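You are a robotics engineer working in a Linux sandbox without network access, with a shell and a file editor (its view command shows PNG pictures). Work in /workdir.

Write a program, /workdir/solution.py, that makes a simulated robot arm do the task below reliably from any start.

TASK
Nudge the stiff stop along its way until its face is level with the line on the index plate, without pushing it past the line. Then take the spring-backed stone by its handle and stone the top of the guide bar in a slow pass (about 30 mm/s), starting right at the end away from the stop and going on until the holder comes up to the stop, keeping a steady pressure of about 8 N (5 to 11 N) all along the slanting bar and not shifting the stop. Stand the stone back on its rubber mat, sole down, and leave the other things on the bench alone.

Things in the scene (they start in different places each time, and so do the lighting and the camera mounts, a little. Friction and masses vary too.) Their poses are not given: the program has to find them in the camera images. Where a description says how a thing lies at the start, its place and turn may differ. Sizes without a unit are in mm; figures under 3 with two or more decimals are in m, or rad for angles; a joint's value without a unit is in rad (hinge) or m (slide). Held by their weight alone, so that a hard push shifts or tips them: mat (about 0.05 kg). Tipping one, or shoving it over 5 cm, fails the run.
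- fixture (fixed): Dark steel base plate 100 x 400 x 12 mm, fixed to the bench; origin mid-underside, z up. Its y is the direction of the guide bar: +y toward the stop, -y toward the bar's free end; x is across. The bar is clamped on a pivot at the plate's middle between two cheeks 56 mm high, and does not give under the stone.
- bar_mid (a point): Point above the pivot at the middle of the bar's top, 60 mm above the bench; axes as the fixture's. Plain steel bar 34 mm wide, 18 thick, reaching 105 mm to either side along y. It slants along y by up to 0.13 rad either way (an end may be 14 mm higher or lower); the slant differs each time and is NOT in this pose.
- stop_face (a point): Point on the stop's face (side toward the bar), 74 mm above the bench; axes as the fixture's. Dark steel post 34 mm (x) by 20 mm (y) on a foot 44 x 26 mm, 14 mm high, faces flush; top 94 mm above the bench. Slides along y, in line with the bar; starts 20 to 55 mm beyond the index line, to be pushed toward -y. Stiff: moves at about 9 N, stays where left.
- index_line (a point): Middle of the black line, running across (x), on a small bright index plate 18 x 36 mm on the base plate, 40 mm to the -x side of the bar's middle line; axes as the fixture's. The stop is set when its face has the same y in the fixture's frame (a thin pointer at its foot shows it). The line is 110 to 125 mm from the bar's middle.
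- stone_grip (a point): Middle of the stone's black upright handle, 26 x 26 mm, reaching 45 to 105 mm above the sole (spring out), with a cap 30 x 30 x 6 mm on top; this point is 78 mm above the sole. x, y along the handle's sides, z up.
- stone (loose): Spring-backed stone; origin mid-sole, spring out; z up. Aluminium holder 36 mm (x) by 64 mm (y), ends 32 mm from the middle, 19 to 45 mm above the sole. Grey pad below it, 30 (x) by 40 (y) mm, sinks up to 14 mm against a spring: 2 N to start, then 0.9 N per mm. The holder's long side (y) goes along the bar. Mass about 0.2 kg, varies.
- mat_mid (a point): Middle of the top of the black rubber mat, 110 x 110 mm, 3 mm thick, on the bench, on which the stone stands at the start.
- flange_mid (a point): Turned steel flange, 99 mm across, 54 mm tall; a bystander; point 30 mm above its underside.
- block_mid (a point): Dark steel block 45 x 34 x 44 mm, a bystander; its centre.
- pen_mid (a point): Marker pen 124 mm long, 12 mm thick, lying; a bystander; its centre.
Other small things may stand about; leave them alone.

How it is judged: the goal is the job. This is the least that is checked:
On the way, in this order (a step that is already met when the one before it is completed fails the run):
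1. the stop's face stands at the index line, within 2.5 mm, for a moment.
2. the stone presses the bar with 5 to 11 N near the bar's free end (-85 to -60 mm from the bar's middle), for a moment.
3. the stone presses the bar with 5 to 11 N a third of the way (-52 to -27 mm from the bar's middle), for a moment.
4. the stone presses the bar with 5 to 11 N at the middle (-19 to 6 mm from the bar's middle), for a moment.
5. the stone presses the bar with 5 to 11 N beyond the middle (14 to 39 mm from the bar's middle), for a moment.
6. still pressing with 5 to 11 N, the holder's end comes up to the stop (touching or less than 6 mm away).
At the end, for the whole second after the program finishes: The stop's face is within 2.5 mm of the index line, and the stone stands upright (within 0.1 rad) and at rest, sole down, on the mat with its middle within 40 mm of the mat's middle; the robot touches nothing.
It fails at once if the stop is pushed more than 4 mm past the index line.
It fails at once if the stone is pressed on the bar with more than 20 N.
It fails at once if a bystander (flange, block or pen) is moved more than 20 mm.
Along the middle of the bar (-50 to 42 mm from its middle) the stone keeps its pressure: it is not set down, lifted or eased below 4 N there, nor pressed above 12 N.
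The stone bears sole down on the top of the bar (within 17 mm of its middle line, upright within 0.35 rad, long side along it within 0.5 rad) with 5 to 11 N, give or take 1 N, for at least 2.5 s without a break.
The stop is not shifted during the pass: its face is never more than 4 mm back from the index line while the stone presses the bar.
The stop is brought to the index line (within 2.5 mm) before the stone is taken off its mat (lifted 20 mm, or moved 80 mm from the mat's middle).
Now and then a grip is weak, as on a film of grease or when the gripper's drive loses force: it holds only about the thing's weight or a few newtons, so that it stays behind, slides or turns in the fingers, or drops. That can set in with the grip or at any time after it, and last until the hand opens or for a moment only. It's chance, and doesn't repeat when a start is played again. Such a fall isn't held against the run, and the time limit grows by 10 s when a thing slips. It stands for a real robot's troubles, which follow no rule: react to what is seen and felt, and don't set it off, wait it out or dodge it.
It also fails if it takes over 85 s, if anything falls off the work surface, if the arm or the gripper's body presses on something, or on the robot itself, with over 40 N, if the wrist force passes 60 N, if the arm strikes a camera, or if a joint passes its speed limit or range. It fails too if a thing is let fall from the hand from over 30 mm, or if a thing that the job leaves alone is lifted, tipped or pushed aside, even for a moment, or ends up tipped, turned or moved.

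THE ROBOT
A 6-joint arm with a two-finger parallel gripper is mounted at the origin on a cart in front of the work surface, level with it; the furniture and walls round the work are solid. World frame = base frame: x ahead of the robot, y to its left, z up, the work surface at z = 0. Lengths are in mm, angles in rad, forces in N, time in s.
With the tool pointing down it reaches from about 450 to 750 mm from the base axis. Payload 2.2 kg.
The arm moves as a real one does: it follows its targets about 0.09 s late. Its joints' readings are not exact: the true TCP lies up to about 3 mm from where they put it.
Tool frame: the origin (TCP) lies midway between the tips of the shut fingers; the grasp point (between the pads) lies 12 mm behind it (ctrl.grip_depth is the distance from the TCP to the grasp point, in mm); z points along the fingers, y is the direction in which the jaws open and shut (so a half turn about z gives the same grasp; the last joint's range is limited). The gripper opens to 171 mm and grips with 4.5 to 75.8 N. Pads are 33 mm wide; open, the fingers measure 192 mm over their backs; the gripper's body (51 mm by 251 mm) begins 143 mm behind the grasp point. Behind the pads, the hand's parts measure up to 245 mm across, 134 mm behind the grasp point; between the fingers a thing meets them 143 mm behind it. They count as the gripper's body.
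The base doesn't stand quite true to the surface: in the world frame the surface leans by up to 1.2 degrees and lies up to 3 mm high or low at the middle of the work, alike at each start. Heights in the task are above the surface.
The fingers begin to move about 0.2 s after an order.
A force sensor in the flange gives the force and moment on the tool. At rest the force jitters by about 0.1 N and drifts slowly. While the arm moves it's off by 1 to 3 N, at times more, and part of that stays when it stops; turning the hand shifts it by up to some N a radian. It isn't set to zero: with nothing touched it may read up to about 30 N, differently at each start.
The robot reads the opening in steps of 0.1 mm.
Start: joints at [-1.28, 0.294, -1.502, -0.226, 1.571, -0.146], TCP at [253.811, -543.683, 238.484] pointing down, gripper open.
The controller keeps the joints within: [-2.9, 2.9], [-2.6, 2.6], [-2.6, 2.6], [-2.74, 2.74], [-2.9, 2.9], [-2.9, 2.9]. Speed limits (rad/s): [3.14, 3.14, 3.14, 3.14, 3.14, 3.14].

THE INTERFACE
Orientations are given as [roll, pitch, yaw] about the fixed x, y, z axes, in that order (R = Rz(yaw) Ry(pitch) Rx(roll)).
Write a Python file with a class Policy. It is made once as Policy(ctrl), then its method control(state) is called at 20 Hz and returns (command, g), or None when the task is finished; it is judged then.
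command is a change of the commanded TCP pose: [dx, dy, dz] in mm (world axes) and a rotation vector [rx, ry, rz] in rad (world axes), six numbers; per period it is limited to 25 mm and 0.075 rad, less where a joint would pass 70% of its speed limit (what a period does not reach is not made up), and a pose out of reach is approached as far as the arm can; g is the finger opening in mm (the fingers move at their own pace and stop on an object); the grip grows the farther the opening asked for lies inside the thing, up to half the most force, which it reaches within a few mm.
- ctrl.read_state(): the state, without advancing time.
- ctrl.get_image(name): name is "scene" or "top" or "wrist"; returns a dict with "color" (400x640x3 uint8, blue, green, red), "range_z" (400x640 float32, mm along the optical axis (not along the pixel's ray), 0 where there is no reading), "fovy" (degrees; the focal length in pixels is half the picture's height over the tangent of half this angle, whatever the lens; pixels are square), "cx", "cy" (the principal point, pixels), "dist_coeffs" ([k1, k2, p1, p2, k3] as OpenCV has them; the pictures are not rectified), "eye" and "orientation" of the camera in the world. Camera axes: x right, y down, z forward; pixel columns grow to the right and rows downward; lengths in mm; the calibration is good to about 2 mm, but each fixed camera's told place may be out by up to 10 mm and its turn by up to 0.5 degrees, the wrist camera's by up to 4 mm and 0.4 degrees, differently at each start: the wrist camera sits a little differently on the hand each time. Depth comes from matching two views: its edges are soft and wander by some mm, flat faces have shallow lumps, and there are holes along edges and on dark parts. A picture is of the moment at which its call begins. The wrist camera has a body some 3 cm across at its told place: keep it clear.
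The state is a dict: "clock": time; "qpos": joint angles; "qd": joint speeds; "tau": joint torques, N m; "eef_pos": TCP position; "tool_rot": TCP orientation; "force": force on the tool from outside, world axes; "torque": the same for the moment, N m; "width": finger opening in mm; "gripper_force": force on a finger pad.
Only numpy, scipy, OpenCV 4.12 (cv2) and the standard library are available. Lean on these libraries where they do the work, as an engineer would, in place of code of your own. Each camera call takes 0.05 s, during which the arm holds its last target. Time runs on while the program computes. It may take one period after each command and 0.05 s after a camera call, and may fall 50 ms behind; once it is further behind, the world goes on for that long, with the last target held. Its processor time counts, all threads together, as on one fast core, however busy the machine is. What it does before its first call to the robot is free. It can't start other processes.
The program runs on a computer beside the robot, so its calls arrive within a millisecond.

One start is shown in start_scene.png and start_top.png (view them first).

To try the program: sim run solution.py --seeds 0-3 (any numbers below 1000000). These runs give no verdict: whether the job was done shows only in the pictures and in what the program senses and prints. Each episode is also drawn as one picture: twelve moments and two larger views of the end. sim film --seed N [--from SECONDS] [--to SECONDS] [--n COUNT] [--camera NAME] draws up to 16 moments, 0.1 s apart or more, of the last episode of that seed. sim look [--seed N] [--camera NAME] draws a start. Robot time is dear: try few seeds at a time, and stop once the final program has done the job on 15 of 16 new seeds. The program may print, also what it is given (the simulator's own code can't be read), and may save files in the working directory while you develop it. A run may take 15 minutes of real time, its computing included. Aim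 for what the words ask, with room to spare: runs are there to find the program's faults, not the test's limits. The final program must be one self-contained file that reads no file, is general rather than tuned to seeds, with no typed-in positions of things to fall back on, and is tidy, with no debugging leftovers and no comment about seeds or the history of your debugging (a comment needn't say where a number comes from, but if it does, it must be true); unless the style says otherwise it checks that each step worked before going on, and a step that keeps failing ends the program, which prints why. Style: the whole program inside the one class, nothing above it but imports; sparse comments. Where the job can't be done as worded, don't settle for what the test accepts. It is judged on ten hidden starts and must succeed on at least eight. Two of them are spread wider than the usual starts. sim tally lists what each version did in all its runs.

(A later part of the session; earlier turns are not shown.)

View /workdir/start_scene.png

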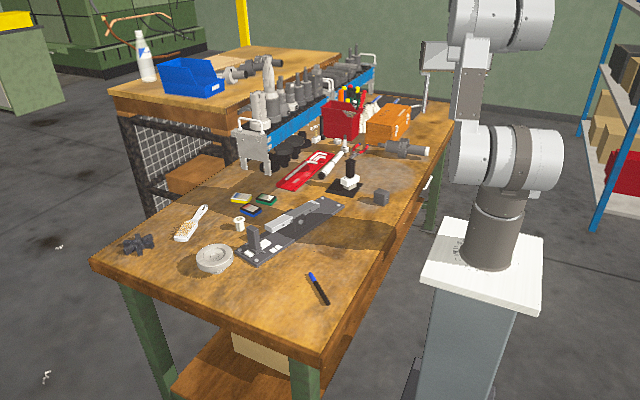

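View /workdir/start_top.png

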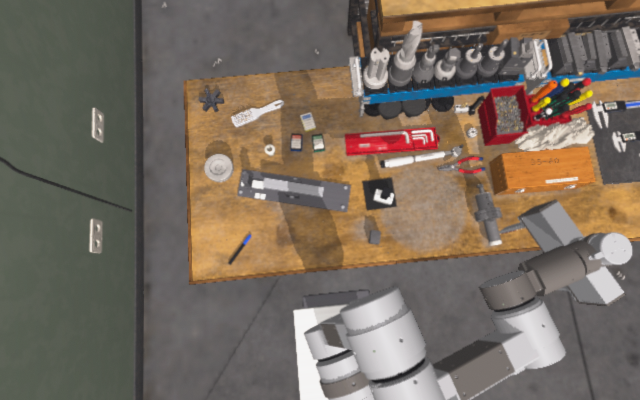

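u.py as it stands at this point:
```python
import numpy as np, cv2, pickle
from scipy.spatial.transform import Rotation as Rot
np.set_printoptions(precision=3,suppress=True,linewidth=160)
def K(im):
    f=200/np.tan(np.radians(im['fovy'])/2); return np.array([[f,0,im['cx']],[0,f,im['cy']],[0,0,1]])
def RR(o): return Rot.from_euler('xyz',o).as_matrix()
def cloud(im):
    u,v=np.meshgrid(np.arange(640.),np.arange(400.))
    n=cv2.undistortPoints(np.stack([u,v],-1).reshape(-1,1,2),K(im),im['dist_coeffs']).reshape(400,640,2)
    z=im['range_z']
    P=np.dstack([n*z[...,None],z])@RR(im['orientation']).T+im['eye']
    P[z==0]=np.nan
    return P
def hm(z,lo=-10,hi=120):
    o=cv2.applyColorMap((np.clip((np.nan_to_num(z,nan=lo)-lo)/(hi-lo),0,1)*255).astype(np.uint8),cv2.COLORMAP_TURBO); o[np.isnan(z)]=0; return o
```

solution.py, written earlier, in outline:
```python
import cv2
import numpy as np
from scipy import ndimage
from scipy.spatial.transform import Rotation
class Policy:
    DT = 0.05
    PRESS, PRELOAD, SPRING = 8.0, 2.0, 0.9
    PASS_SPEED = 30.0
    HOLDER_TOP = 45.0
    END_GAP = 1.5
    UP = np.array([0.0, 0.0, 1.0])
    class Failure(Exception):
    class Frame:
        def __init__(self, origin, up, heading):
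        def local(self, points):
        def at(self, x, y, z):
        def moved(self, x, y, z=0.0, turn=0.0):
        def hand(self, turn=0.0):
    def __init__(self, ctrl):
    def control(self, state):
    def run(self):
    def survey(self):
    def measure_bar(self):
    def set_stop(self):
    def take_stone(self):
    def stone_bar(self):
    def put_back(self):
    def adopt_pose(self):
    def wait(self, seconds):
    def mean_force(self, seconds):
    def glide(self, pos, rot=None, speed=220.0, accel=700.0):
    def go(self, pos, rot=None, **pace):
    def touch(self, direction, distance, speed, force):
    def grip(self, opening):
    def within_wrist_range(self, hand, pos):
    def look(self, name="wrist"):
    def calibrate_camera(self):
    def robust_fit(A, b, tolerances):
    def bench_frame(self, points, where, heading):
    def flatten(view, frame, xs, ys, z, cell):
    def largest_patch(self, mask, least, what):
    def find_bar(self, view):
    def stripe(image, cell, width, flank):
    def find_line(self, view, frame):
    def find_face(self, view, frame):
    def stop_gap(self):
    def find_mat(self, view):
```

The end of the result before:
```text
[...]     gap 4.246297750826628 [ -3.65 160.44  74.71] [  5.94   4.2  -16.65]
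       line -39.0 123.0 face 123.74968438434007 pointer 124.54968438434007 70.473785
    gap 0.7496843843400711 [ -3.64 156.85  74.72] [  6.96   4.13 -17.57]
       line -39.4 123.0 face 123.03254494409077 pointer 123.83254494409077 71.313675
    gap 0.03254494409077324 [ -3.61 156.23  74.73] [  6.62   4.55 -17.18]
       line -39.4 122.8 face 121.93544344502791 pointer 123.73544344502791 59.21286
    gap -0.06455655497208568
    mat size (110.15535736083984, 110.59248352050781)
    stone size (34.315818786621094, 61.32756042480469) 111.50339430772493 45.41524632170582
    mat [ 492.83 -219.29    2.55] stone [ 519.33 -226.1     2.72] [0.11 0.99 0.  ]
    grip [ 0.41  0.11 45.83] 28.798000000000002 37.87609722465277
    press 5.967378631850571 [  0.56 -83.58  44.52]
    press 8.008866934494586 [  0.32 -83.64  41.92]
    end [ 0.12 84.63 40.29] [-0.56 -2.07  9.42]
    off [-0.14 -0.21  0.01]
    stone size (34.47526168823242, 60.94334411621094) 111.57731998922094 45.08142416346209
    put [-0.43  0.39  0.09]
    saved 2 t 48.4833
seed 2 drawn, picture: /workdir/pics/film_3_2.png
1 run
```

```bash
cd /workdir; cat > show.py <<'E'
from u import *
import sys
log,ims,fr=pickle.load(open(f'd/r{sys.argv[1]}.pkl','rb'))
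o,R=fr['bar'];last=None
for l in log:
    if l['tag']!=last: print('%.2f'%l['clock'],l['tag'],end=' | ')
    last=l['tag']
print()
for l in log:
    if any(l['tag'].startswith(a) for a in sys.argv[2:]):
        print('%.2f'%l['clock'],l['tag'][-14:],(l['eef_pos']-o)@R,'F',(l['force']-log[0]['force'])@R,'w %.1f g %.1f'%(l['width'],l['gripper_force']))
E
python3 show.py 2 stone_bar take_stone/touch take_stone/grip| awk 'NR==1||NR%2==0'; python3 -c "
from u import *
log,ims,fr=pickle.load(open('d/r2.pkl','rb'))
print([(i,x[1]) for i,x in enumerate(ims)])
rows=[]
for i in (8,11,12,14,15):
    w=ims[i][3];rows.append(np.hstack([w['color'],hm(cloud(w)[...,2],-10,200)]))
cv2.imwrite('m.png',np.vstack(rows))"
```

View /workdir/m.png

View /workdir/pics/film_3_2.png

```text
0.00 measure_bar/go/glide | 3.08 measure_bar/go/wait | 3.58 measure_bar/go/glide | 3.88 measure_bar/go/wait | 4.23 measure_bar/go/glide | 5.43 measure_bar/go/wait | 5.78 set_stop/go/glide | 7.68 set_stop/go/wait | 8.03 set_stop/grip | 8.43 set_stop/touch/mean_force | 8.68 set_stop/touch | 9.88 set_stop/touch/mean_force | 10.08 set_stop/touch | 11.13 set_stop/wait | 11.43 set_stop/glide | 12.88 set_stop/wait | 13.18 set_stop/glide | 13.73 set_stop/wait | 14.03 set_stop/glide | 14.28 set_stop/wait | 14.58 set_stop/glide | 14.93 set_stop/go/glide | 15.68 set_stop/go/wait | 16.03 take_stone/glide | 16.63 take_stone/go/glide | 18.73 take_stone/go/wait | 19.08 take_stone/go/glide | 20.03 take_stone/go/wait | 20.38 take_stone/touch/mean_force | 20.58 take_stone/touch | 21.88 take_stone/grip | 22.43 take_stone/touch/mean_force | 22.63 take_stone/touch | 23.93 take_stone/grip | 24.43 take_stone/go/glide | 24.98 take_stone/go/wait | 25.33 stone_bar/glide | 26.08 stone_bar/go/glide | 27.88 stone_bar/go/wait | 28.23 stone_bar/mean_force | 28.68 stone_bar/touch/mean_force | 28.88 stone_bar/touch | 31.03 stone_bar/wait | 31.28 stone_bar/mean_force | 31.58 stone_bar/glide | 31.73 stone_bar/wait | 31.98 stone_bar/mean_force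 | 32.28 stone_bar/glide | 32.33 stone_bar/wait | 32.58 stone_bar | 38.78 stone_bar/wait | 39.28 stone_bar/go/glide | 39.78 stone_bar/go/wait | 40.13 stone_bar/mean_force | 40.53 put_back/glide | 43.53 put_back/go/glide | 44.28 put_back/go/wait | 44.63 put_back/touch/mean_force | 44.83 put_back/touch | 46.43 put_back/grip | 47.13 put_back/go/glide | 48.13 put_back/go/wait | 48.48  | 
20.38 uch/mean_force [  61.555 -335.634   72.611] F [-0.855  1.071 -0.253] w 46.0 g 0.0
20.48 uch/mean_force [  61.501 -335.616   72.581] F [-0.433  1.383 -0.314] w 46.0 g 0.0
20.58 ke_stone/touch [  61.525 -335.64    72.597] F [-0.536  1.223 -0.388] w 46.0 g 0.0
20.68 ke_stone/touch [  63.025 -336.078   72.846] F [-0.252  1.795  0.979] w 46.0 g 0.0
20.78 ke_stone/touch [  63.21  -336.151   66.397] F [-0.146  1.522  0.207] w 46.0 g 0.0
20.88 ke_stone/touch [  60.813 -335.318   56.179] F [-0.747  1.39  -0.298] w 46.0 g 0.0
20.98 ke_stone/touch [  61.315 -335.447   49.434] F [0.116 1.348 0.122] w 46.0 g 0.0
21.08 ke_stone/touch [  61.606 -335.469   42.804] F [0.208 1.638 0.358] w 46.0 g 0.0
21.18 ke_stone/touch [  61.568 -335.324   35.827] F [-1.067  1.199  0.443] w 46.0 g 0.0
21.28 ke_stone/touch [  61.541 -335.238   28.796] F [-0.666  1.701 -0.009] w 46.0 g 0.0
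21.38 ke_stone/touch [  61.581 -335.161   21.845] F [-0.174  1.467 -0.163] w 46.0 g 0.0
21.48 ke_stone/touch [  61.583 -335.087   14.845] F [-0.53   1.018  0.55 ] w 46.0 g 0.0
21.58 ke_stone/touch [  61.576 -335.004    7.83 ] F [-0.823  0.936 -0.019] w 46.0 g 0.0
21.68 ke_stone/touch [  61.6   -334.942    0.839] F [-0.951  1.076  0.98 ] w 46.0 g 0.0
21.78 ke_stone/touch [  60.934 -334.684   -6.05 ] F [ 0.115  0.768 -0.513] w 46.0 g 0.0
21.88 ake_stone/grip [  60.205 -334.458   -8.206] F [-0.297  0.251 -0.447] w 46.0 g 0.0
21.98 ake_stone/grip [  61.323 -334.825   -6.962] F [0.025 0.74  0.212] w 46.0 g 0.0
22.08 ake_stone/grip [  61.447 -334.773   -6.713] F [0.38  1.227 0.016] w 46.0 g 0.0
22.18 ake_stone/grip [  61.377 -334.719   -6.693] F [-0.676  1.723  0.076] w 39.3 g 0.0
22.28 ake_stone/grip [  61.565 -334.877   -6.471] F [-0.368  1.465  0.632] w 37.3 g 0.0
22.38 ake_stone/grip [  61.431 -334.832   -6.623] F [0.204 1.522 0.334] w 37.0 g 0.0
22.48 uch/mean_force [  61.514 -334.816   -6.536] F [-0.098  1.002 -0.151] w 37.0 g 0.0
22.58 uch/mean_force [  61.433 -334.842   -6.634] F [-0.232  0.854 -0.037] w 37.0 g 0.0
22.68 ke_stone/touch [  61.42  -334.791   -6.609] F [-0.647  1.068  0.043] w 37.0 g 0.0
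22.78 ke_stone/touch [  61.522 -334.827   -6.563] F [-1.013  0.794  0.231] w 37.0 g 0.0
22.88 ke_stone/touch [  61.921 -334.955   -7.025] F [-0.22   1.06   0.052] w 37.0 g 0.0
22.98 ke_stone/touch [  62.027 -334.962   -8.019] F [-0.544  1.563  0.105] w 37.0 g 0.0
23.08 ke_stone/touch [  62.02  -334.965   -8.974] F [-0.358  1.41   0.191] w 37.0 g 0.0
23.18 ke_stone/touch [  61.689 -334.852  -10.108] F [-0.302  1.394  0.481] w 37.0 g 0.0
23.28 ke_stone/touch [  61.584 -334.812  -11.042] F [-0.829  1.265  0.807] w 37.0 g 0.0
23.38 ke_stone/touch [  61.595 -334.794  -11.83 ] F [-0.528  1.583  0.406] w 37.0 g 0.0
23.48 ke_stone/touch [  61.518 -334.806  -12.667] F [-0.51   0.84   0.553] w 37.0 g 0.0
23.58 ke_stone/touch [  61.476 -334.763  -13.532] F [-0.301  0.881  0.552] w 37.0 g 0.0
23.68 ke_stone/touch [  61.559 -334.813  -14.235] F [-0.596  1.373  1.002] w 37.0 g 0.2
23.78 ke_stone/touch [  61.502 -334.754  -15.09 ] F [-1.388  1.133  1.896] w 37.0 g 0.6
23.88 ke_stone/touch [  61.573 -334.74   -15.807] F [-1.208  1.451  2.929] w 37.0 g 0.9
23.98 ake_stone/grip [  61.593 -334.682  -16.574] F [-1.99   1.588  2.976] w 37.0 g 1.2
24.08 ake_stone/grip [  61.544 -334.712  -16.887] F [-1.633  2.     3.57 ] w 37.0 g 1.4
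24.18 ake_stone/grip [  61.67  -334.015  -16.95 ] F [-1.012  4.113  3.26 ] w 34.2 g 1.4
24.28 ake_stone/grip [  61.934 -334.962  -16.525] F [-0.604  0.957  2.554] w 28.8 g 38.6
24.38 ake_stone/grip [  61.898 -334.981  -16.57 ] F [-1.014  1.172  3.415] w 28.8 g 38.3
25.43 tone_bar/glide [  61.164 -334.879    7.865] F [-0.665  1.145 -2.343] w 28.8 g 37.9
25.53 tone_bar/glide [  60.153 -334.667    7.981] F [-0.373  0.824 -3.027] w 28.8 g 37.9
25.63 tone_bar/glide [  59.727 -334.495   13.628] F [-0.503  1.481 -3.607] w 28.8 g 37.9
25.73 tone_bar/glide [  61.482 -335.13    25.195] F [-0.616  1.477 -1.424] w 28.8 g 37.9
25.83 tone_bar/glide [  62.074 -335.367   36.931] F [-0.557  1.188 -2.353] w 28.8 g 37.9
25.93 tone_bar/glide [  62.296 -335.471   47.74 ] F [-0.374  1.357 -2.182] w 28.8 g 37.9
26.03 tone_bar/glide [  62.753 -335.722   56.608] F [-0.412  1.343 -1.643] w 28.8 g 37.9
26.13 e_bar/go/glide [  62.87  -335.723   60.864] F [-0.176  1.183 -1.324] w 28.8 g 37.9
26.23 e_bar/go/glide [  61.752 -334.895   60.068] F [-0.095 -0.278 -2.367] w 28.8 g 37.9
26.33 e_bar/go/glide [  59.602 -329.255   58.757] F [-0.766  0.892 -1.924] w 28.8 g 37.9
26.43 e_bar/go/glide [  57.458 -319.711   58.75 ] F [ 0.157  0.648 -2.121] w 28.8 g 37.9
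26.53 e_bar/go/glide [  54.87  -307.208   59.296] F [-0.022  0.01  -1.845] w 28.8 g 37.9
26.63 e_bar/go/glide [  51.192 -291.984   59.283] F [ 0.228  1.15  -1.975] w 28.8 g 37.9
26.73 e_bar/go/glide [  46.972 -274.687   59.199] F [-0.268  0.66  -2.505] w 28.8 g 37.9
26.83 e_bar/go/glide [  42.368 -255.7     59.094] F [-0.271  0.888 -2.014] w 28.8 g 37.9
26.93 e_bar/go/glide [  37.407 -235.577   58.938] F [-0.931  0.627 -2.939] w 28.8 g 37.9
27.03 e_bar/go/glide [  32.354 -214.759   58.84 ] F [-0.791  1.013 -1.866] w 28.8 g 37.9
27.13 e_bar/go/glide [  27.223 -193.817   58.698] F [ 0.195  1.133 -2.859] w 28.8 g 37.9
27.23 e_bar/go/glide [  22.11  -173.149   58.483] F [ 0.496  0.314 -3.332] w 28.8 g 37.9
27.33 e_bar/go/glide [  17.304 -153.497   58.334] F [-0.831  0.862 -2.529] w 28.8 g 37.9
27.43 e_bar/go/glide [  12.74  -135.147   58.123] F [-1.45   0.704 -2.079] w 28.8 g 37.9
27.53 e_bar/go/glide [   8.73  -118.791   58.246] F [-0.25   0.755 -2.585] w 28.8 g 37.9
27.63 e_bar/go/glide [   4.869 -104.826   58.052] F [-0.173  0.943 -2.839] w 28.8 g 38.0
27.73 e_bar/go/glide [  2.012 -93.917  57.725] F [-0.837  2.645 -2.529] w 28.8 g 38.0
27.83 e_bar/go/glide [  0.707 -86.844  57.602] F [-0.915  0.567 -2.356] w 28.8 g 38.0
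27.93 ne_bar/go/wait [  0.075 -83.693  57.32 ] F [-0.685  1.881 -2.746] w 28.8 g 38.0
28.03 ne_bar/go/wait [  0.172 -83.901  57.15 ] F [ 0.234  0.937 -2.727] w 28.8 g 37.9
28.13 ne_bar/go/wait [  0.197 -83.777  57.156] F [-0.096  1.384 -2.461] w 28.8 g 37.9
28.23 bar/mean_force [  0.171 -83.768  57.1  ] F [-0.096  1.353 -2.244] w 28.8 g 37.9
28.38 bar/mean_force [  0.117 -83.785  57.027] F [-0.098  1.339 -2.467] w 28.8 g 37.9
28.48 bar/mean_force [  0.106 -83.853  56.962] F [-0.056  1.174 -2.156] w 28.8 g 37.9
28.58 bar/mean_force [  0.092 -83.819  56.981] F [ 0.347  0.853 -2.295] w 28.8 g 37.9
28.68 uch/mean_force [  0.052 -83.816  56.931] F [ 0.354  0.858 -2.449] w 28.8 g 37.9
28.78 uch/mean_force [  0.079 -83.824  56.965] F [ 0.487  0.93  -2.147] w 28.8 g 37.9
28.88 tone_bar/touch [  0.08  -83.768  56.973] F [ 0.057  0.971 -1.958] w 28.8 g 37.9
28.98 tone_bar/touch [  0.091 -83.757  56.888] F [ 0.251  1.256 -1.671] w 28.8 g 37.9
29.08 tone_bar/touch [  0.046 -83.741  56.298] F [ 0.19   0.455 -2.256] w 28.8 g 37.9
29.18 tone_bar/touch [  0.639 -83.67   56.125] F [ 0.191  0.616 -1.55 ] w 28.8 g 37.9
29.28 tone_bar/touch [  0.278 -83.696  55.214] F [-0.629  0.861 -2.54 ] w 28.8 g 37.9
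29.38 tone_bar/touch [  0.113 -83.729  54.438] F [-0.544  0.748 -2.327] w 28.8 g 37.9
29.48 tone_bar/touch [  0.108 -83.707  53.851] F [-0.474  0.685 -1.627] w 28.8 g 37.9
29.58 tone_bar/touch [  0.095 -83.703  53.257] F [-0.648  1.201 -1.854] w 28.8 g 37.9
29.68 tone_bar/touch [  0.079 -83.685  52.643] F [-0.497  1.006 -2.24 ] w 28.8 g 37.9
29.78 tone_bar/touch [  0.095 -83.701  52.041] F [-0.543  1.042 -1.973] w 28.8 g 37.9
29.88 tone_bar/touch [  0.072 -83.705  51.434] F [-0.514  0.784 -2.199] w 28.8 g 37.9
29.98 tone_bar/touch [  0.072 -83.704  50.825] F [-0.282  0.543 -2.206] w 28.8 g 37.9
30.08 tone_bar/touch [  0.08  -83.671  50.245] F [-0.697  0.809 -2.08 ] w 28.8 g 37.9
30.18 tone_bar/touch [  0.082 -83.652  49.648] F [-0.367  1.564 -2.212] w 28.8 g 37.9
30.28 tone_bar/touch [  0.051 -83.682  49.018] F [-0.298  1.267 -1.975] w 28.8 g 37.9
30.38 tone_bar/touch [  0.024 -83.648  48.403] F [-0.217  1.192 -2.117] w 28.8 g 37.9
30.48 tone_bar/touch [  0.394 -83.626  48.17 ] F [-0.517  0.693 -0.472] w 28.8 g 38.0
30.58 tone_bar/touch [  0.591 -83.583  47.8  ] F [-0.494  1.112  0.9  ] w 28.8 g 38.3
30.68 tone_bar/touch [  0.633 -83.608  47.218] F [-0.951  0.912  1.526] w 28.8 g 38.4
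30.78 tone_bar/touch [  0.603 -83.597  46.563] F [-0.778  1.02   1.71 ] w 28.8 g 38.5
30.88 tone_bar/touch [  0.57  -83.599  45.945] F [-0.081  1.02   2.197] w 28.8 g 38.6
30.98 tone_bar/touch [  0.605 -83.603  45.354] F [-0.481  0.426  3.116] w 28.8 g 38.7
31.08 stone_bar/wait [  0.589 -83.628  44.754] F [0.21  1.012 3.492] w 28.8 g 38.8
31.18 stone_bar/wait [  0.547 -83.631  44.5  ] F [0.169 0.646 3.422] w 28.8 g 38.9
31.28 bar/mean_force [  0.559 -83.624  44.498] F [0.476 1.02  3.362] w 28.8 g 38.9
31.38 bar/mean_force [  0.581 -83.593  44.538] F [0.983 0.895 3.759] w 28.8 g 38.9
31.48 bar/mean_force [  0.572 -83.619  44.532] F [1.013 1.054 3.291] w 28.8 g 38.9
31.58 tone_bar/glide [  0.564 -83.577  44.522] F [1.002 1.03  3.776] w 28.8 g 38.9
31.68 tone_bar/glide [  0.498 -83.598  44.242] F [1.178 1.074 4.406] w 28.8 g 39.0
31.78 stone_bar/wait [  0.47  -83.605  42.65 ] F [1.525 1.493 5.183] w 28.8 g 39.4
31.88 stone_bar/wait [  0.323 -83.632  41.902] F [1.144 1.979 5.674] w 28.8 g 39.5
31.98 bar/mean_force [  0.345 -83.661  41.924] F [0.561 1.886 5.776] w 28.8 g 39.5
32.08 bar/mean_force [  0.312 -83.605  41.929] F [0.602 1.63  5.386] w 28.8 g 39.5
32.18 bar/mean_force [  0.313 -83.652  41.907] F [0.43  1.863 5.641] w 28.8 g 39.5
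32.28 tone_bar/glide [  0.315 -83.637  41.916] F [0.733 1.787 5.782] w 28.8 g 39.5
32.38 stone_bar/wait [  0.311 -83.641  41.909] F [0.388 1.821 5.74 ] w 28.8 g 39.5
32.48 stone_bar/wait [  0.307 -83.631  41.919] F [0.543 1.393 5.887] w 28.8 g 39.5
32.58 stone_bar [  0.315 -83.64   41.942] F [0.489 1.423 5.685] w 28.8 g 39.5
32.73 stone_bar [  0.348 -83.64   41.934] F [0.544 1.484 5.763] w 28.8 g 39.5
32.83 stone_bar [  0.268 -83.545  41.787] F [1.392 0.121 6.001] w 28.8 g 39.1
32.93 stone_bar [  0.027 -82.455  41.408] F [-0.511 -1.554  5.943] w 28.8 g 39.0
33.03 stone_bar [  0.059 -79.599  41.397] F [-0.412 -1.113  6.719] w 28.8 g 39.0
33.13 stone_bar [  0.038 -76.556  41.371] F [-0.538 -1.601  5.674] w 28.8 g 39.0
33.23 stone_bar [  0.089 -73.555  41.391] F [-0.313 -1.859  6.22 ] w 28.8 g 39.0
33.33 stone_bar [  0.05  -70.524  41.345] F [-0.319 -0.945  6.275] w 28.8 g 39.0
33.43 stone_bar [  0.079 -67.502  41.356] F [ 0.198 -0.949  6.284] w 28.8 g 39.0
33.53 stone_bar [  0.031 -64.549  41.283] F [-0.839 -1.094  6.528] w 28.8 g 39.0
33.63 stone_bar [  0.058 -61.524  41.29 ] F [-0.559 -1.509  6.662] w 28.8 g 39.0
33.73 stone_bar [  0.052 -58.552  41.272] F [ 0.115 -1.481  6.295] w 28.8 g 39.0
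33.83 stone_bar [  0.046 -55.552  41.257] F [-0.449 -1.523  6.356] w 28.8 g 39.0
33.93 stone_bar [  0.07  -52.551  41.243] F [ 0.112 -1.825  5.684] w 28.8 g 39.1
34.03 stone_bar [  0.082 -49.553  41.229] F [ 0.157 -0.801  5.998] w 28.8 g 39.1
34.13 stone_bar [  0.083 -46.557  41.226] F [-0.122 -1.675  6.545] w 28.8 g 39.1
34.23 stone_bar [  0.021 -43.557  41.143] F [ 0.336 -1.639  6.124] w 28.8 g 39.1
34.33 stone_bar [  0.133 -40.572  41.223] F [-0.094 -1.203  6.664] w 28.8 g 39.1
34.43 stone_bar [  0.053 -37.547  41.138] F [ 0.317 -0.929  6.663] w 28.8 g 39.1
34.53 stone_bar [  0.066 -34.549  41.147] F [-0.525 -1.167  6.513] w 28.8 g 39.1
34.63 stone_bar [  0.068 -31.58   41.106] F [-0.884 -0.68   6.171] w 28.8 g 39.1
34.73 stone_bar [  0.055 -28.59   41.069] F [-0.263 -1.291  5.973] w 28.8 g 39.1
34.83 stone_bar [  0.053 -25.58   41.073] F [-0.299 -1.452  6.574] w 28.8 g 39.1
34.93 stone_bar [  0.086 -22.579  41.065] F [-0.506 -1.586  6.198] w 28.8 g 39.1
35.03 stone_bar [  0.089 -19.602  41.059] F [-0.634 -1.491  5.954] w 28.8 g 39.1
35.13 stone_bar [  0.103 -16.62   41.036] F [-0.649 -1.254  5.903] w 28.8 g 39.1
35.23 stone_bar [  0.079 -13.586  40.999] F [ 0.499 -1.25   6.456] w 28.8 g 39.1
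35.33 stone_bar [  0.049 -10.63   40.952] F [ 0.444 -1.351  6.031] w 28.8 g 39.1
35.43 stone_bar [ 0.075 -7.601 40.977] F [-0.672 -1.384  6.448] w 28.8 g 39.1
35.53 stone_bar [ 0.05  -4.609 40.922] F [-0.848 -0.885  6.533] w 28.8 g 39.1
35.63 stone_bar [ 0.075 -1.618 40.927] F [-0.142 -1.111  6.709] w 28.8 g 39.1
35.73 stone_bar [ 0.052  1.364 40.873] F [-0.126 -1.367  5.947] w 28.8 g 39.1
35.83 stone_bar [ 0.111  4.351 40.899] F [-0.127 -0.92   6.789] w 28.8 g 39.1
35.93 stone_bar [ 0.1    7.369 40.876] F [ 0.251 -1.251  6.575] w 28.8 g 39.1
36.03 stone_bar [ 0.072 10.357 40.817] F [-0.113 -0.984  6.781] w 28.8 g 39.1
36.13 stone_bar [ 0.097 13.367 40.835] F [-1.012 -1.156  6.514] w 28.8 g 39.2
36.23 stone_bar [ 0.077 16.321 40.783] F [-0.046 -1.286  6.5  ] w 28.8 g 39.2
36.33 stone_bar [ 0.065 19.388 40.804] F [-0.521 -1.155  6.546] w 28.8 g 39.2
36.43 stone_bar [ 0.102 22.312 40.754] F [-0.57  -1.951  6.608] w 28.8 g 39.2
36.53 stone_bar [ 0.09  25.35  40.734] F [ 0.348 -1.565  6.942] w 28.8 g 39.2
36.63 stone_bar [ 0.098 28.331 40.699] F [-0.076 -1.776  6.503] w 28.8 g 39.2
36.73 stone_bar [ 0.087 31.33  40.674] F [ 0.086 -1.097  6.685] w 28.8 g 39.2
36.83 stone_bar [ 0.109 34.293 40.676] F [ 0.166 -1.184  6.358] w 28.8 g 39.2
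36.93 stone_bar [ 0.117 37.318 40.679] F [-0.185 -1.411  6.701] w 28.8 g 39.2
37.03 stone_bar [ 0.092 40.318 40.617] F [-0.191 -1.37   7.071] w 28.8 g 39.2
37.13 stone_bar [ 0.142 43.308 40.636] F [ 0.502 -0.748  6.932] w 28.8 g 39.2
37.23 stone_bar [ 0.065 46.319 40.526] F [-0.506 -0.804  6.46 ] w 28.8 g 39.2
37.33 stone_bar [ 0.132 49.296 40.589] F [-0.14  -1.154  6.961] w 28.8 g 39.2
37.43 stone_bar [ 0.092 52.273 40.487] F [-0.913 -1.285  6.657] w 28.8 g 39.2
37.53 stone_bar [ 0.135 55.272 40.512] F [-0.737 -1.675  7.228] w 28.8 g 39.2
37.63 stone_bar [ 0.096 58.312 40.472] F [ 0.018 -1.54   7.434] w 28.8 g 39.2
37.73 stone_bar [ 0.113 61.248 40.452] F [-0.347 -1.25   6.603] w 28.8 g 39.3
37.83 stone_bar [ 0.11  64.255 40.428] F [ 0.194 -1.463  7.099] w 28.8 g 39.3
37.93 stone_bar [ 0.11  67.27  40.415] F [-0.419 -1.485  7.148] w 28.8 g 39.3
38.03 stone_bar [ 0.159 70.268 40.432] F [-0.153 -1.68   6.717] w 28.8 g 39.3
38.13 stone_bar [ 0.146 73.255 40.393] F [-0.077 -1.391  6.525] w 28.8 g 39.3
38.23 stone_bar [ 0.127 76.277 40.356] F [-0.045 -2.076  7.246] w 28.8 g 39.3
38.33 stone_bar [ 0.121 78.935 40.302] F [-0.371 -1.135  7.292] w 28.8 g 39.3
38.43 stone_bar [ 0.131 80.883 40.313] F [-0.101 -1.659  7.233] w 28.8 g 39.3
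38.53 stone_bar [ 0.098 82.299 40.275] F [-0.347 -1.359  6.757] w 28.8 g 39.3
38.63 stone_bar [ 0.124 83.295 40.27 ] F [-0.161 -0.956  7.104] w 28.8 g 39.3
38.73 stone_bar [ 0.138 84.027 40.294] F [-0.625 -0.955  7.346] w 28.8 g 39.3
38.83 stone_bar/wait [ 0.118 84.478 40.259] F [ 0.132 -0.973  6.77 ] w 28.8 g 39.3
38.93 stone_bar/wait [ 0.132 84.602 40.271] F [-0.25  -0.825  7.247] w 28.8 g 39.3
39.03 stone_bar/wait [ 0.125 84.622 40.27 ] F [-0.132 -0.913  6.909] w 28.8 g 39.3
39.13 stone_bar/wait [ 0.161 84.568 40.285] F [-0.158 -0.933  7.201] w 28.8 g 39.3
39.23 stone_bar/wait [ 0.136 84.583 40.259] F [-0.055 -0.867  7.51 ] w 28.8 g 39.3
39.38 e_bar/go/glide [ 0.14 84.59 40.29] F [ 0.019 -0.993  7.307] w 28.8 g 39.4
39.48 e_bar/go/glide [-0.302 84.623 40.843] F [1.989 1.057 5.377] w 28.8 g 39.7
39.58 e_bar/go/glide [-1.73  83.935 44.68 ] F [0.578 1.756 2.477] w 28.8 g 39.1
39.68 e_bar/go/glide [-3.258 81.362 50.103] F [-0.486  0.64  -3.091] w 28.8 g 37.9
39.78 ne_bar/go/wait [-1.949 80.36  57.369] F [ 0.018  1.253 -1.649] w 28.8 g 37.9
39.88 ne_bar/go/wait [-0.005 80.602 61.787] F [ 0.234  1.623 -1.645] w 28.8 g 37.9
39.98 ne_bar/go/wait [-0.995 80.115 60.701] F [-0.346  0.475 -3.279] w 28.8 g 37.9
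40.08 ne_bar/go/wait [-0.455 80.286 61.373] F [-0.19   1.179 -1.77 ] w 28.8 g 37.9
40.18 bar/mean_force [-0.766 80.108 60.917] F [-0.153  0.001 -2.735] w 28.8 g 37.9
40.28 bar/mean_force [-0.423 80.272 61.374] F [ 0.383  0.941 -2.105] w 28.8 g 37.9
40.38 bar/mean_force [-0.422 80.256 61.299] F [-0.03   1.052 -2.503] w 28.8 g 37.9
40.48 bar/mean_force [-0.188 80.362 61.516] F [-0.747  0.771 -2.092] w 28.8 g 37.9
[(0, 'survey'), (1, 'measure_bar/calibrate_camera'), (2, 'measure_bar'), (3, 'measure_bar'), (4, 'set_stop/stop_gap'), (5, 'set_stop/stop_gap'), (6, 'set_stop/stop_gap'), (7, 'set_stop/stop_gap'), (8, 'set_stop/stop_gap'), (9, 'set_stop/stop_gap'), (10, 'take_stone'), (11, 'take_stone'), (12, 'take_stone'), (13, 'stone_bar'), (14, 'stone_bar'), (15, 'stone_bar'), (16, 'stone_bar'), (17, 'put_back')]
```

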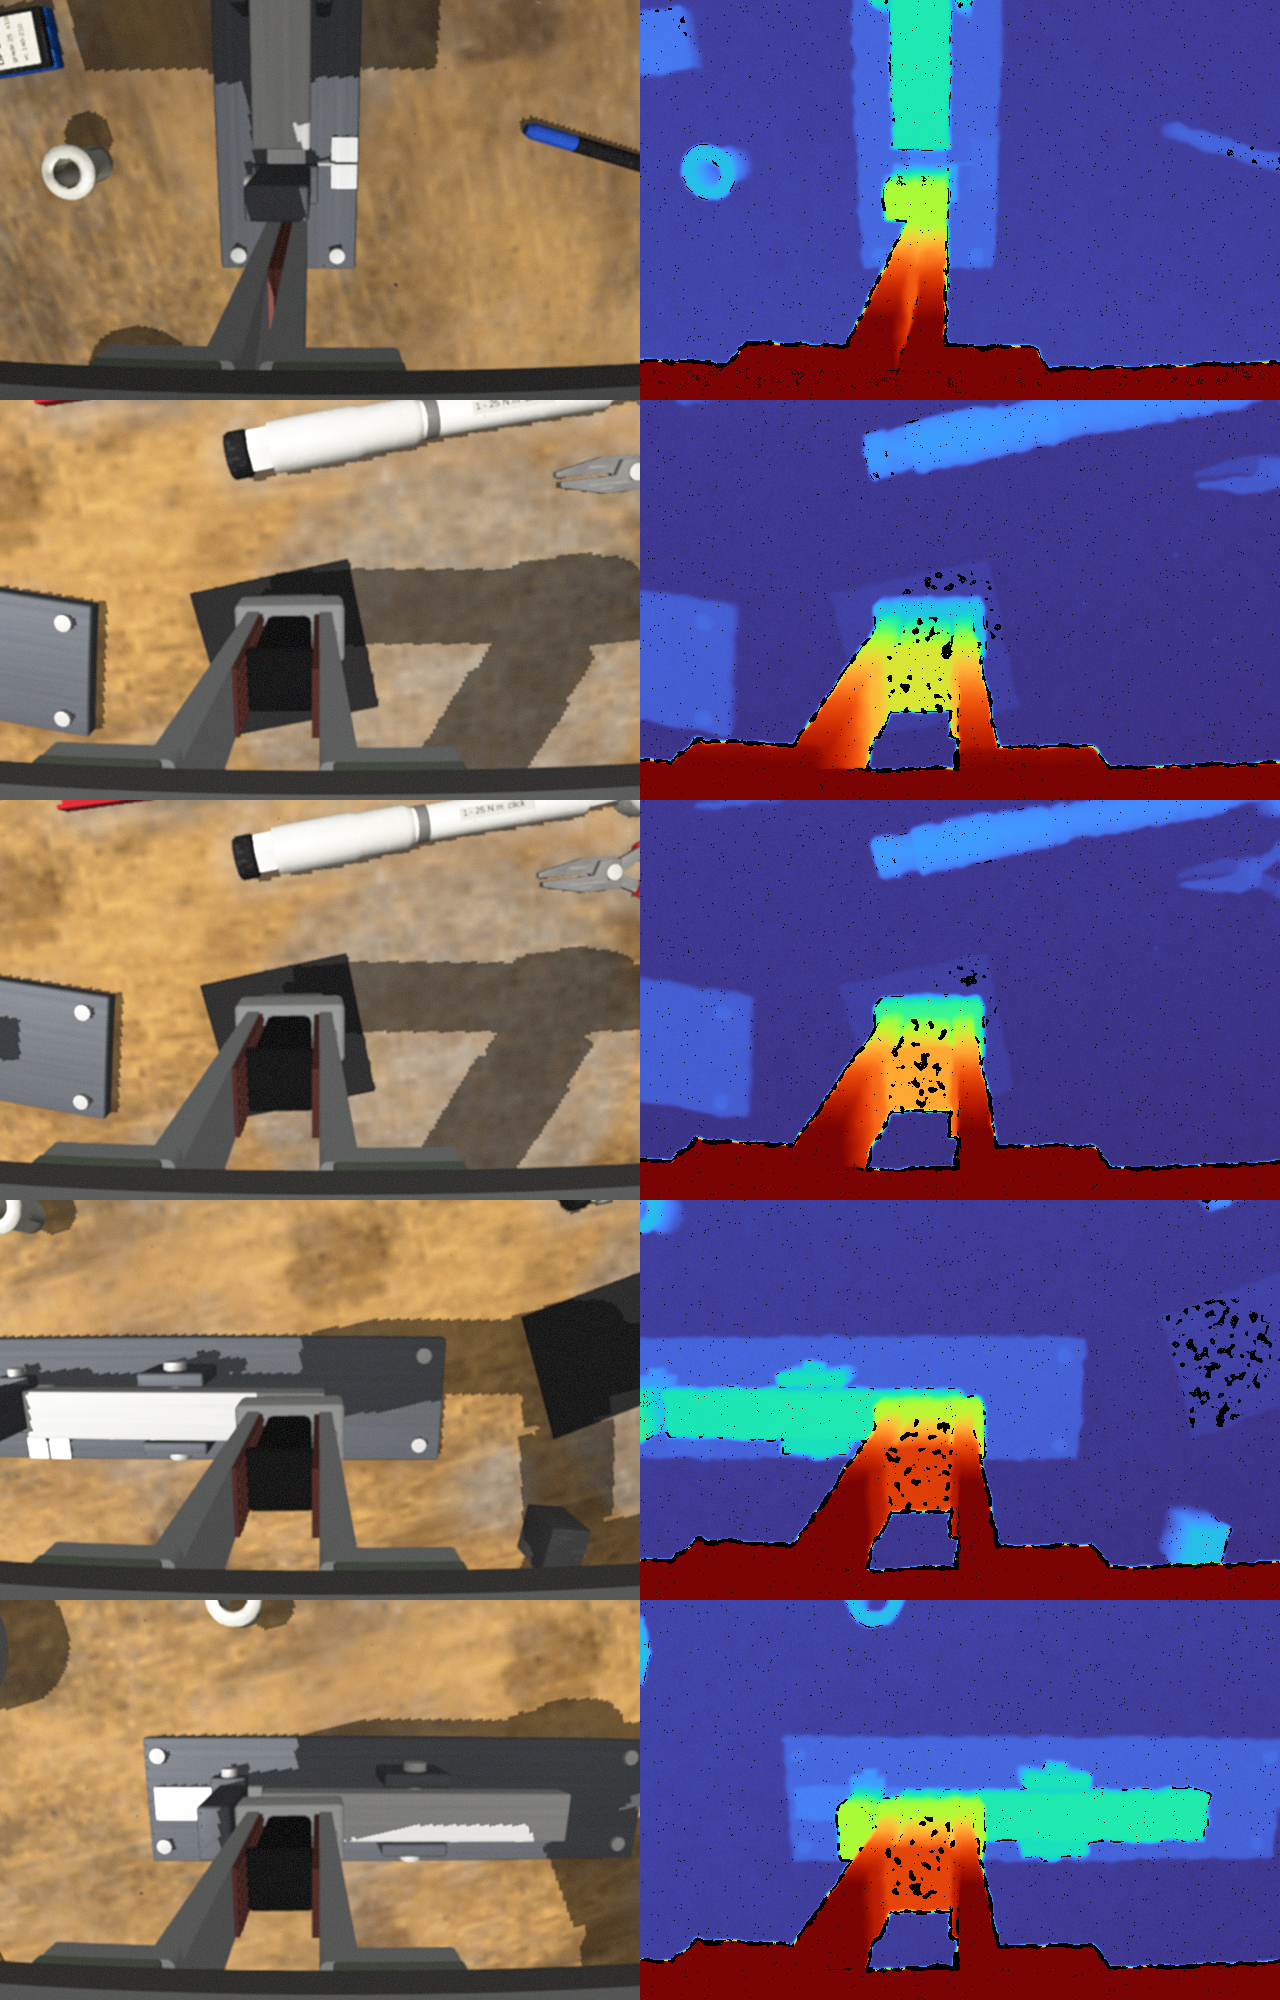

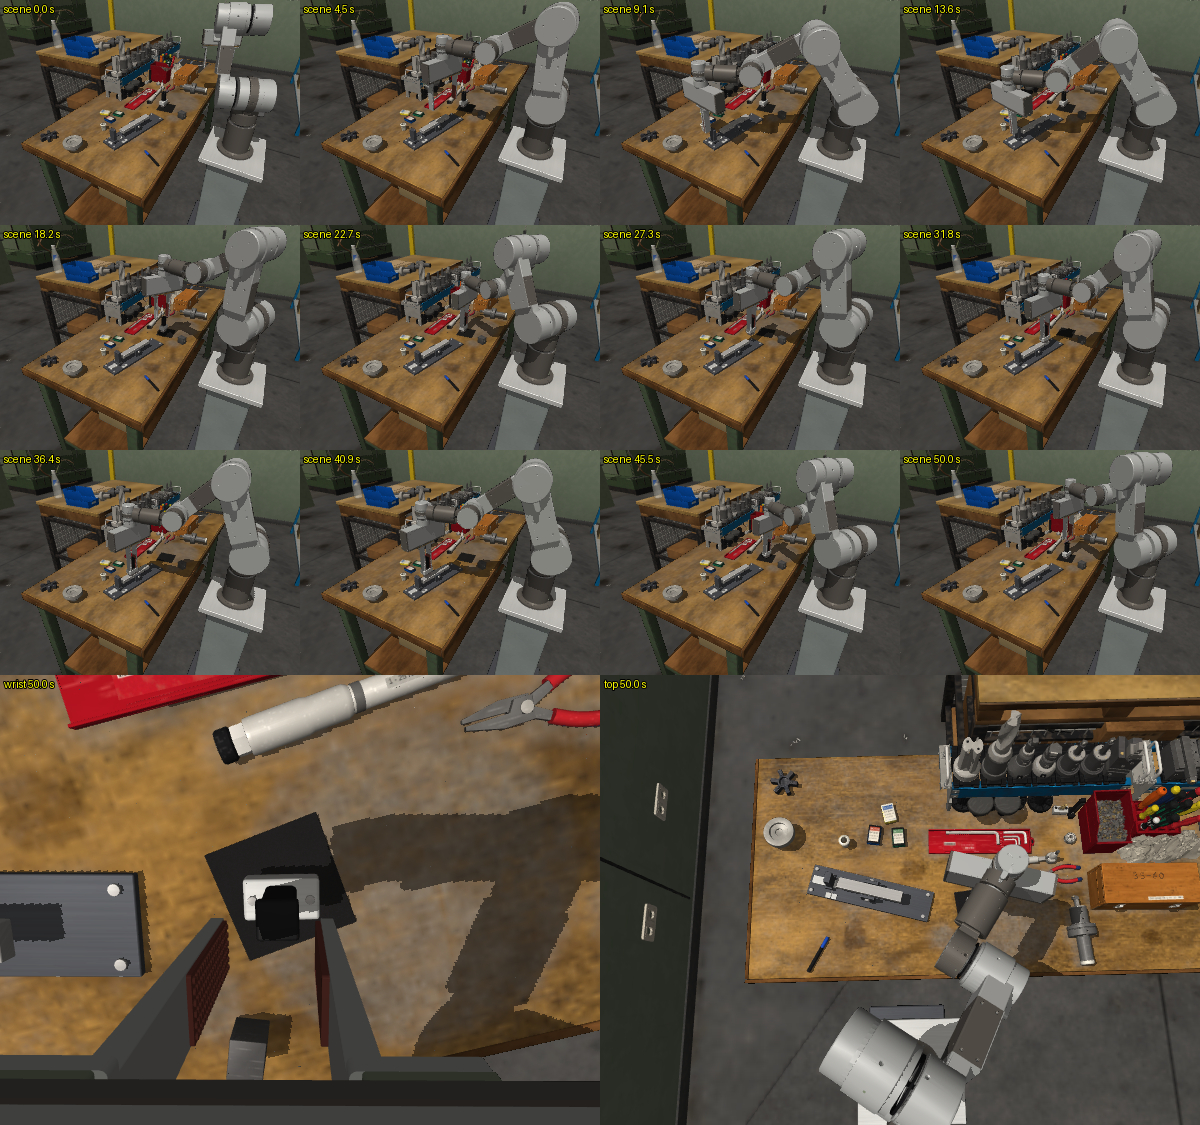

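```bash
cd /workdir; cat > t2.py <<'E'
from u import *
import solution
log,ims,fr=pickle.load(open('d/r2.pkl','rb'))
o,R=fr['bar']
for l in log[::6]:
    if 27.8<l['clock']<42: print('%.2f'%l['clock'],(l['pos']-o)@R,(l['eef_pos']-o)@R,l['tool_rot']*1000, l['torque'])
w=ims[15][3];st=ims[15][2]
cv2.imwrite('m.png',cv2.resize(w['color'][150:280,170:370],None,fx=6,fy=6,interpolation=cv2.INTER_CUBIC)*np.float32(1.8))
P=solution.Policy(None)
for i in (11,12,13,14,15,16):
    w=ims[i][3];st=ims[i][2];T=(cloud(w)-st['eef_pos'])@RR(st['tool_rot'])
    x,y,z=T.reshape(-1,3).T
    cap=(abs(x)<11)&(abs(y)<10)&(z<-45)&(z>-90);h=(x>10)&(x<22)&(abs(y)<31)&(abs(y)>24)&(z<15)&(z>-10)
    print(i,cap.sum(),np.median(z[cap]),h.sum(),np.median(z[h]))
    t=RR(st['tool_rot']);F=P.Frame(st['eef_pos'],-t[:,2],-t[:,1])
    for zz in (0,):
        f=P.flatten(w,F,(13,17),(-40,40),zz,.5).mean((1,2));print(f[8:24].astype(int),f[136:152].astype(int))
E
python3 t2.py
```

View /workdir/m.png

```text
27.93 [ -0. -84.  57.] [  0.075 -83.693  57.32 ] [3135.022   -6.908 -260.577] [ 0.306 -0.053  0.   ]
28.23 [ -0. -84.  57.] [  0.171 -83.768  57.1  ] [3134.184   -6.612 -262.254] [ 0.212 -0.046  0.008]
28.58 [ -0. -84.  57.] [  0.092 -83.819  56.981] [3134.01    -6.222 -262.255] [ 0.194 -0.037  0.011]
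28.88 [ -0.  -84.   56.7] [  0.08  -83.768  56.973] [3134.188   -6.164 -262.29 ] [ 0.209 -0.033  0.014]
29.18 [ -0.  -84.   54.9] [  0.639 -83.67   56.125] [3134.366   -7.01  -262.22 ] [ 0.197 -0.06   0.01 ]
29.48 [ -0.  -84.   53.1] [  0.108 -83.707  53.851] [3134.348   -6.087 -262.293] [ 0.192 -0.036 -0.002]
29.78 [ -0.  -84.   51.3] [  0.095 -83.701  52.041] [3134.341   -6.15  -262.343] [ 0.201 -0.045 -0.009]
30.08 [ -0.  -84.   49.5] [  0.08  -83.671  50.245] [3134.377   -6.169 -262.295] [ 0.201 -0.042  0.001]
30.38 [ -0.  -84.   47.7] [  0.024 -83.648  48.403] [3134.371   -6.062 -262.281] [ 0.19  -0.048 -0.01 ]
30.68 [ -0.  -84.   45.9] [  0.633 -83.608  47.218] [3134.458   -7.716 -262.095] [ 0.162  0.125 -0.004]
30.98 [ -0.  -84.   44.1] [  0.605 -83.603  45.354] [3134.49    -7.601 -262.101] [ 0.12   0.06  -0.001]
31.28 [ -0.  -84.   44.1] [  0.559 -83.624  44.498] [3134.411   -7.475 -262.004] [ 0.076 -0.185  0.012]
31.58 [ -0.    -84.     43.514] [  0.564 -83.577  44.522] [3134.651   -7.588 -262.06 ] [ 0.07  -0.398  0.018]
31.88 [ -0.    -84.     41.842] [  0.323 -83.632  41.902] [3134.554   -6.574 -262.251] [ 0.069 -0.432  0.   ]
32.18 [ -0.    -84.     41.842] [  0.313 -83.652  41.907] [3134.477   -6.568 -262.223] [ 0.077 -0.325 -0.004]
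32.48 [ -0.    -84.     41.851] [  0.307 -83.631  41.919] [3134.551   -6.562 -262.212] [ 0.088 -0.335 -0.006]
32.83 [ -0.    -80.25   41.851] [  0.268 -83.545  41.787] [3133.387   -6.667 -262.749] [-0.337 -0.509  0.024]
33.13 [ -0.    -71.25   41.851] [  0.038 -76.556  41.371] [3131.96    -6.182 -263.327] [-0.468  0.135 -0.007]
33.43 [ -0.    -62.25   41.851] [  0.079 -67.502  41.356] [3132.048   -6.223 -263.261] [-0.48   0.145  0.002]
33.73 [ -0.    -53.25   41.851] [  0.052 -58.552  41.272] [3132.076   -6.047 -263.379] [-0.474  0.136 -0.009]
34.03 [ -0.    -44.25   41.851] [  0.082 -49.553  41.229] [3132.01    -6.041 -263.339] [-0.47   0.138 -0.003]
34.33 [ -0.    -35.25   41.851] [  0.133 -40.572  41.223] [3131.994   -6.099 -263.389] [-0.483  0.12   0.007]
34.63 [ -0.    -26.25   41.851] [  0.068 -31.58   41.106] [3131.964   -5.866 -263.342] [-0.479  0.124 -0.01 ]
34.93 [ -0.    -17.25   41.851] [  0.086 -22.579  41.065] [3131.947   -5.825 -263.344] [-0.478  0.119 -0.002]
35.23 [-0.    -8.25  41.851] [  0.079 -13.586  40.999] [3131.905   -5.761 -263.275] [-0.488  0.134  0.005]
35.53 [-0.     0.75  41.851] [ 0.05  -4.609 40.922] [3131.913   -5.62  -263.341] [-0.496  0.132  0.002]
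35.83 [-0.     9.75  41.851] [ 0.111  4.351 40.899] [3131.854   -5.678 -263.372] [-0.494  0.124 -0.   ]
36.13 [-0.    18.75  41.851] [ 0.097 13.367 40.835] [3131.848   -5.57  -263.303] [-0.49   0.115 -0.012]
36.43 [-0.    27.75  41.851] [ 0.102 22.312 40.754] [3131.786   -5.51  -263.436] [-0.497  0.121 -0.006]
36.73 [-0.    36.75  41.851] [ 0.087 31.33  40.674] [3131.761   -5.385 -263.35 ] [-0.489  0.12   0.003]
37.03 [-0.    45.75  41.851] [ 0.092 40.318 40.617] [3131.728   -5.338 -263.341] [-0.499  0.116 -0.002]
37.33 [-0.    54.75  41.851] [ 0.132 49.296 40.589] [3131.682   -5.361 -263.335] [-0.485  0.109 -0.016]
37.63 [-0.    63.75  41.851] [ 0.096 58.312 40.472] [3131.716   -5.169 -263.351] [-0.49   0.111  0.017]
37.93 [-0.    72.75  41.851] [ 0.11  67.27  40.415] [3131.555   -5.171 -263.359] [-0.483  0.106 -0.002]
38.23 [-0.    81.18  41.851] [ 0.127 76.277 40.356] [3131.607   -5.13  -263.344] [-0.489  0.106  0.002]
38.53 [-0.    85.121 41.851] [ 0.098 82.299 40.275] [3131.525   -5.06  -263.208] [-0.486  0.1   -0.005]
38.83 [-0.    86.174 41.851] [ 0.118 84.478 40.259] [3131.532   -5.013 -263.261] [-0.485  0.104 -0.009]
39.13 [-0.    86.174 41.851] [ 0.161 84.568 40.285] [3131.541   -5.094 -263.34 ] [-0.495  0.102 -0.003]
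39.48 [-0.    83.672 50.192] [-0.302 84.623 40.843] [3131.799   -3.547 -263.338] [ 0.041 -0.808  0.007]
39.78 [-0.    80.174 61.851] [-1.949 80.36  57.369] [3132.536   -0.59  -262.33 ] [ 0.191 -0.034  0.005]
40.08 [-0.    80.174 61.851] [-0.455 80.286 61.373] [3133.955   -4.757 -262.233] [ 0.216 -0.088  0.012]
40.38 [-0.    80.174 61.851] [-0.422 80.256 61.299] [3133.731   -4.664 -262.227] [ 0.199 -0.03   0.005]
40.73 [-0.    68.013 61.64 ] [ 0.333 79.175 61.758] [3135.04    -6.357 -260.881] [ 0.372 -0.102 -0.001]
41.03 [-0.    18.419 60.779] [ 0.304 42.649 61.451] [3134.576   -6.657 -262.   ] [ 0.266 -0.066  0.01 ]
41.33 [ -0.    -41.436  59.739] [  0.617 -16.835  61.027] [3134.234   -7.757 -263.156] [ 0.191 -0.043  0.001]
41.63 [ -0.    -80.77   59.056] [  0.719 -68.902  60.37 ] [3133.509   -8.426 -263.984] [ 0.108 -0.028  0.01 ]
41.93 [  1.232 -93.125  58.924] [  0.354 -84.628  59.178] [3135.336   -6.465 -261.198] [ 0.341 -0.068 -0.002]
11 1981 -63.97901547675261 390 3.280321600901793
[ 27  27  27  27  28  28  31  48  78 109 127 138 144 147 151 153] [154 154 152 148 140 122  98  72  54  49  49  49  49  50  51  50]
12 1723 -63.95553675223661 390 3.2905760874380867
[ 29  29  27  28  27  26  30  48  80 110 129 139 144 148 151 153] [155 154 151 147 140 121  94  68  52  48  49  49  49  49  48  48]
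13 1902 -63.93857975860982 397 3.1986299051925196
[ 98  98  98  95  93  92  91  91  95 111 124 132 138 141 143 145] [147 145 142 137 140 164 201 230 240 242 241 241 241 241 241 241]
14 1956 -63.94028072391298 384 3.2743186764979058
[ 63  61  60  60  60  60  61  68  83 107 123 132 138 141 144 144] [148 145 142 140 140 162 200 229 240 241 241 241 241 241 241 241]
15 1775 -63.953631335651394 380 3.3572565670587515
[124 124 124 123 123 124 123 121 117 115 122 129 134 138 141 142] [143 143 142 137 127 109  82  55  39  36  36  41  46  50  55  58]
16 1851 -63.915631077421985 393 3.0790432859011863
[122 123 122 122 122 122 122 120 114 114 120 127 133 136 138 140] [143 142 139 136 127 109  83  56  39  35  40  53  71  89 105 117]
[ WARN:0@0.533] global loadsave.cpp:1063 imwrite_ Unsupported depth image for selected encoder is fallbacked to CV_8U.
```

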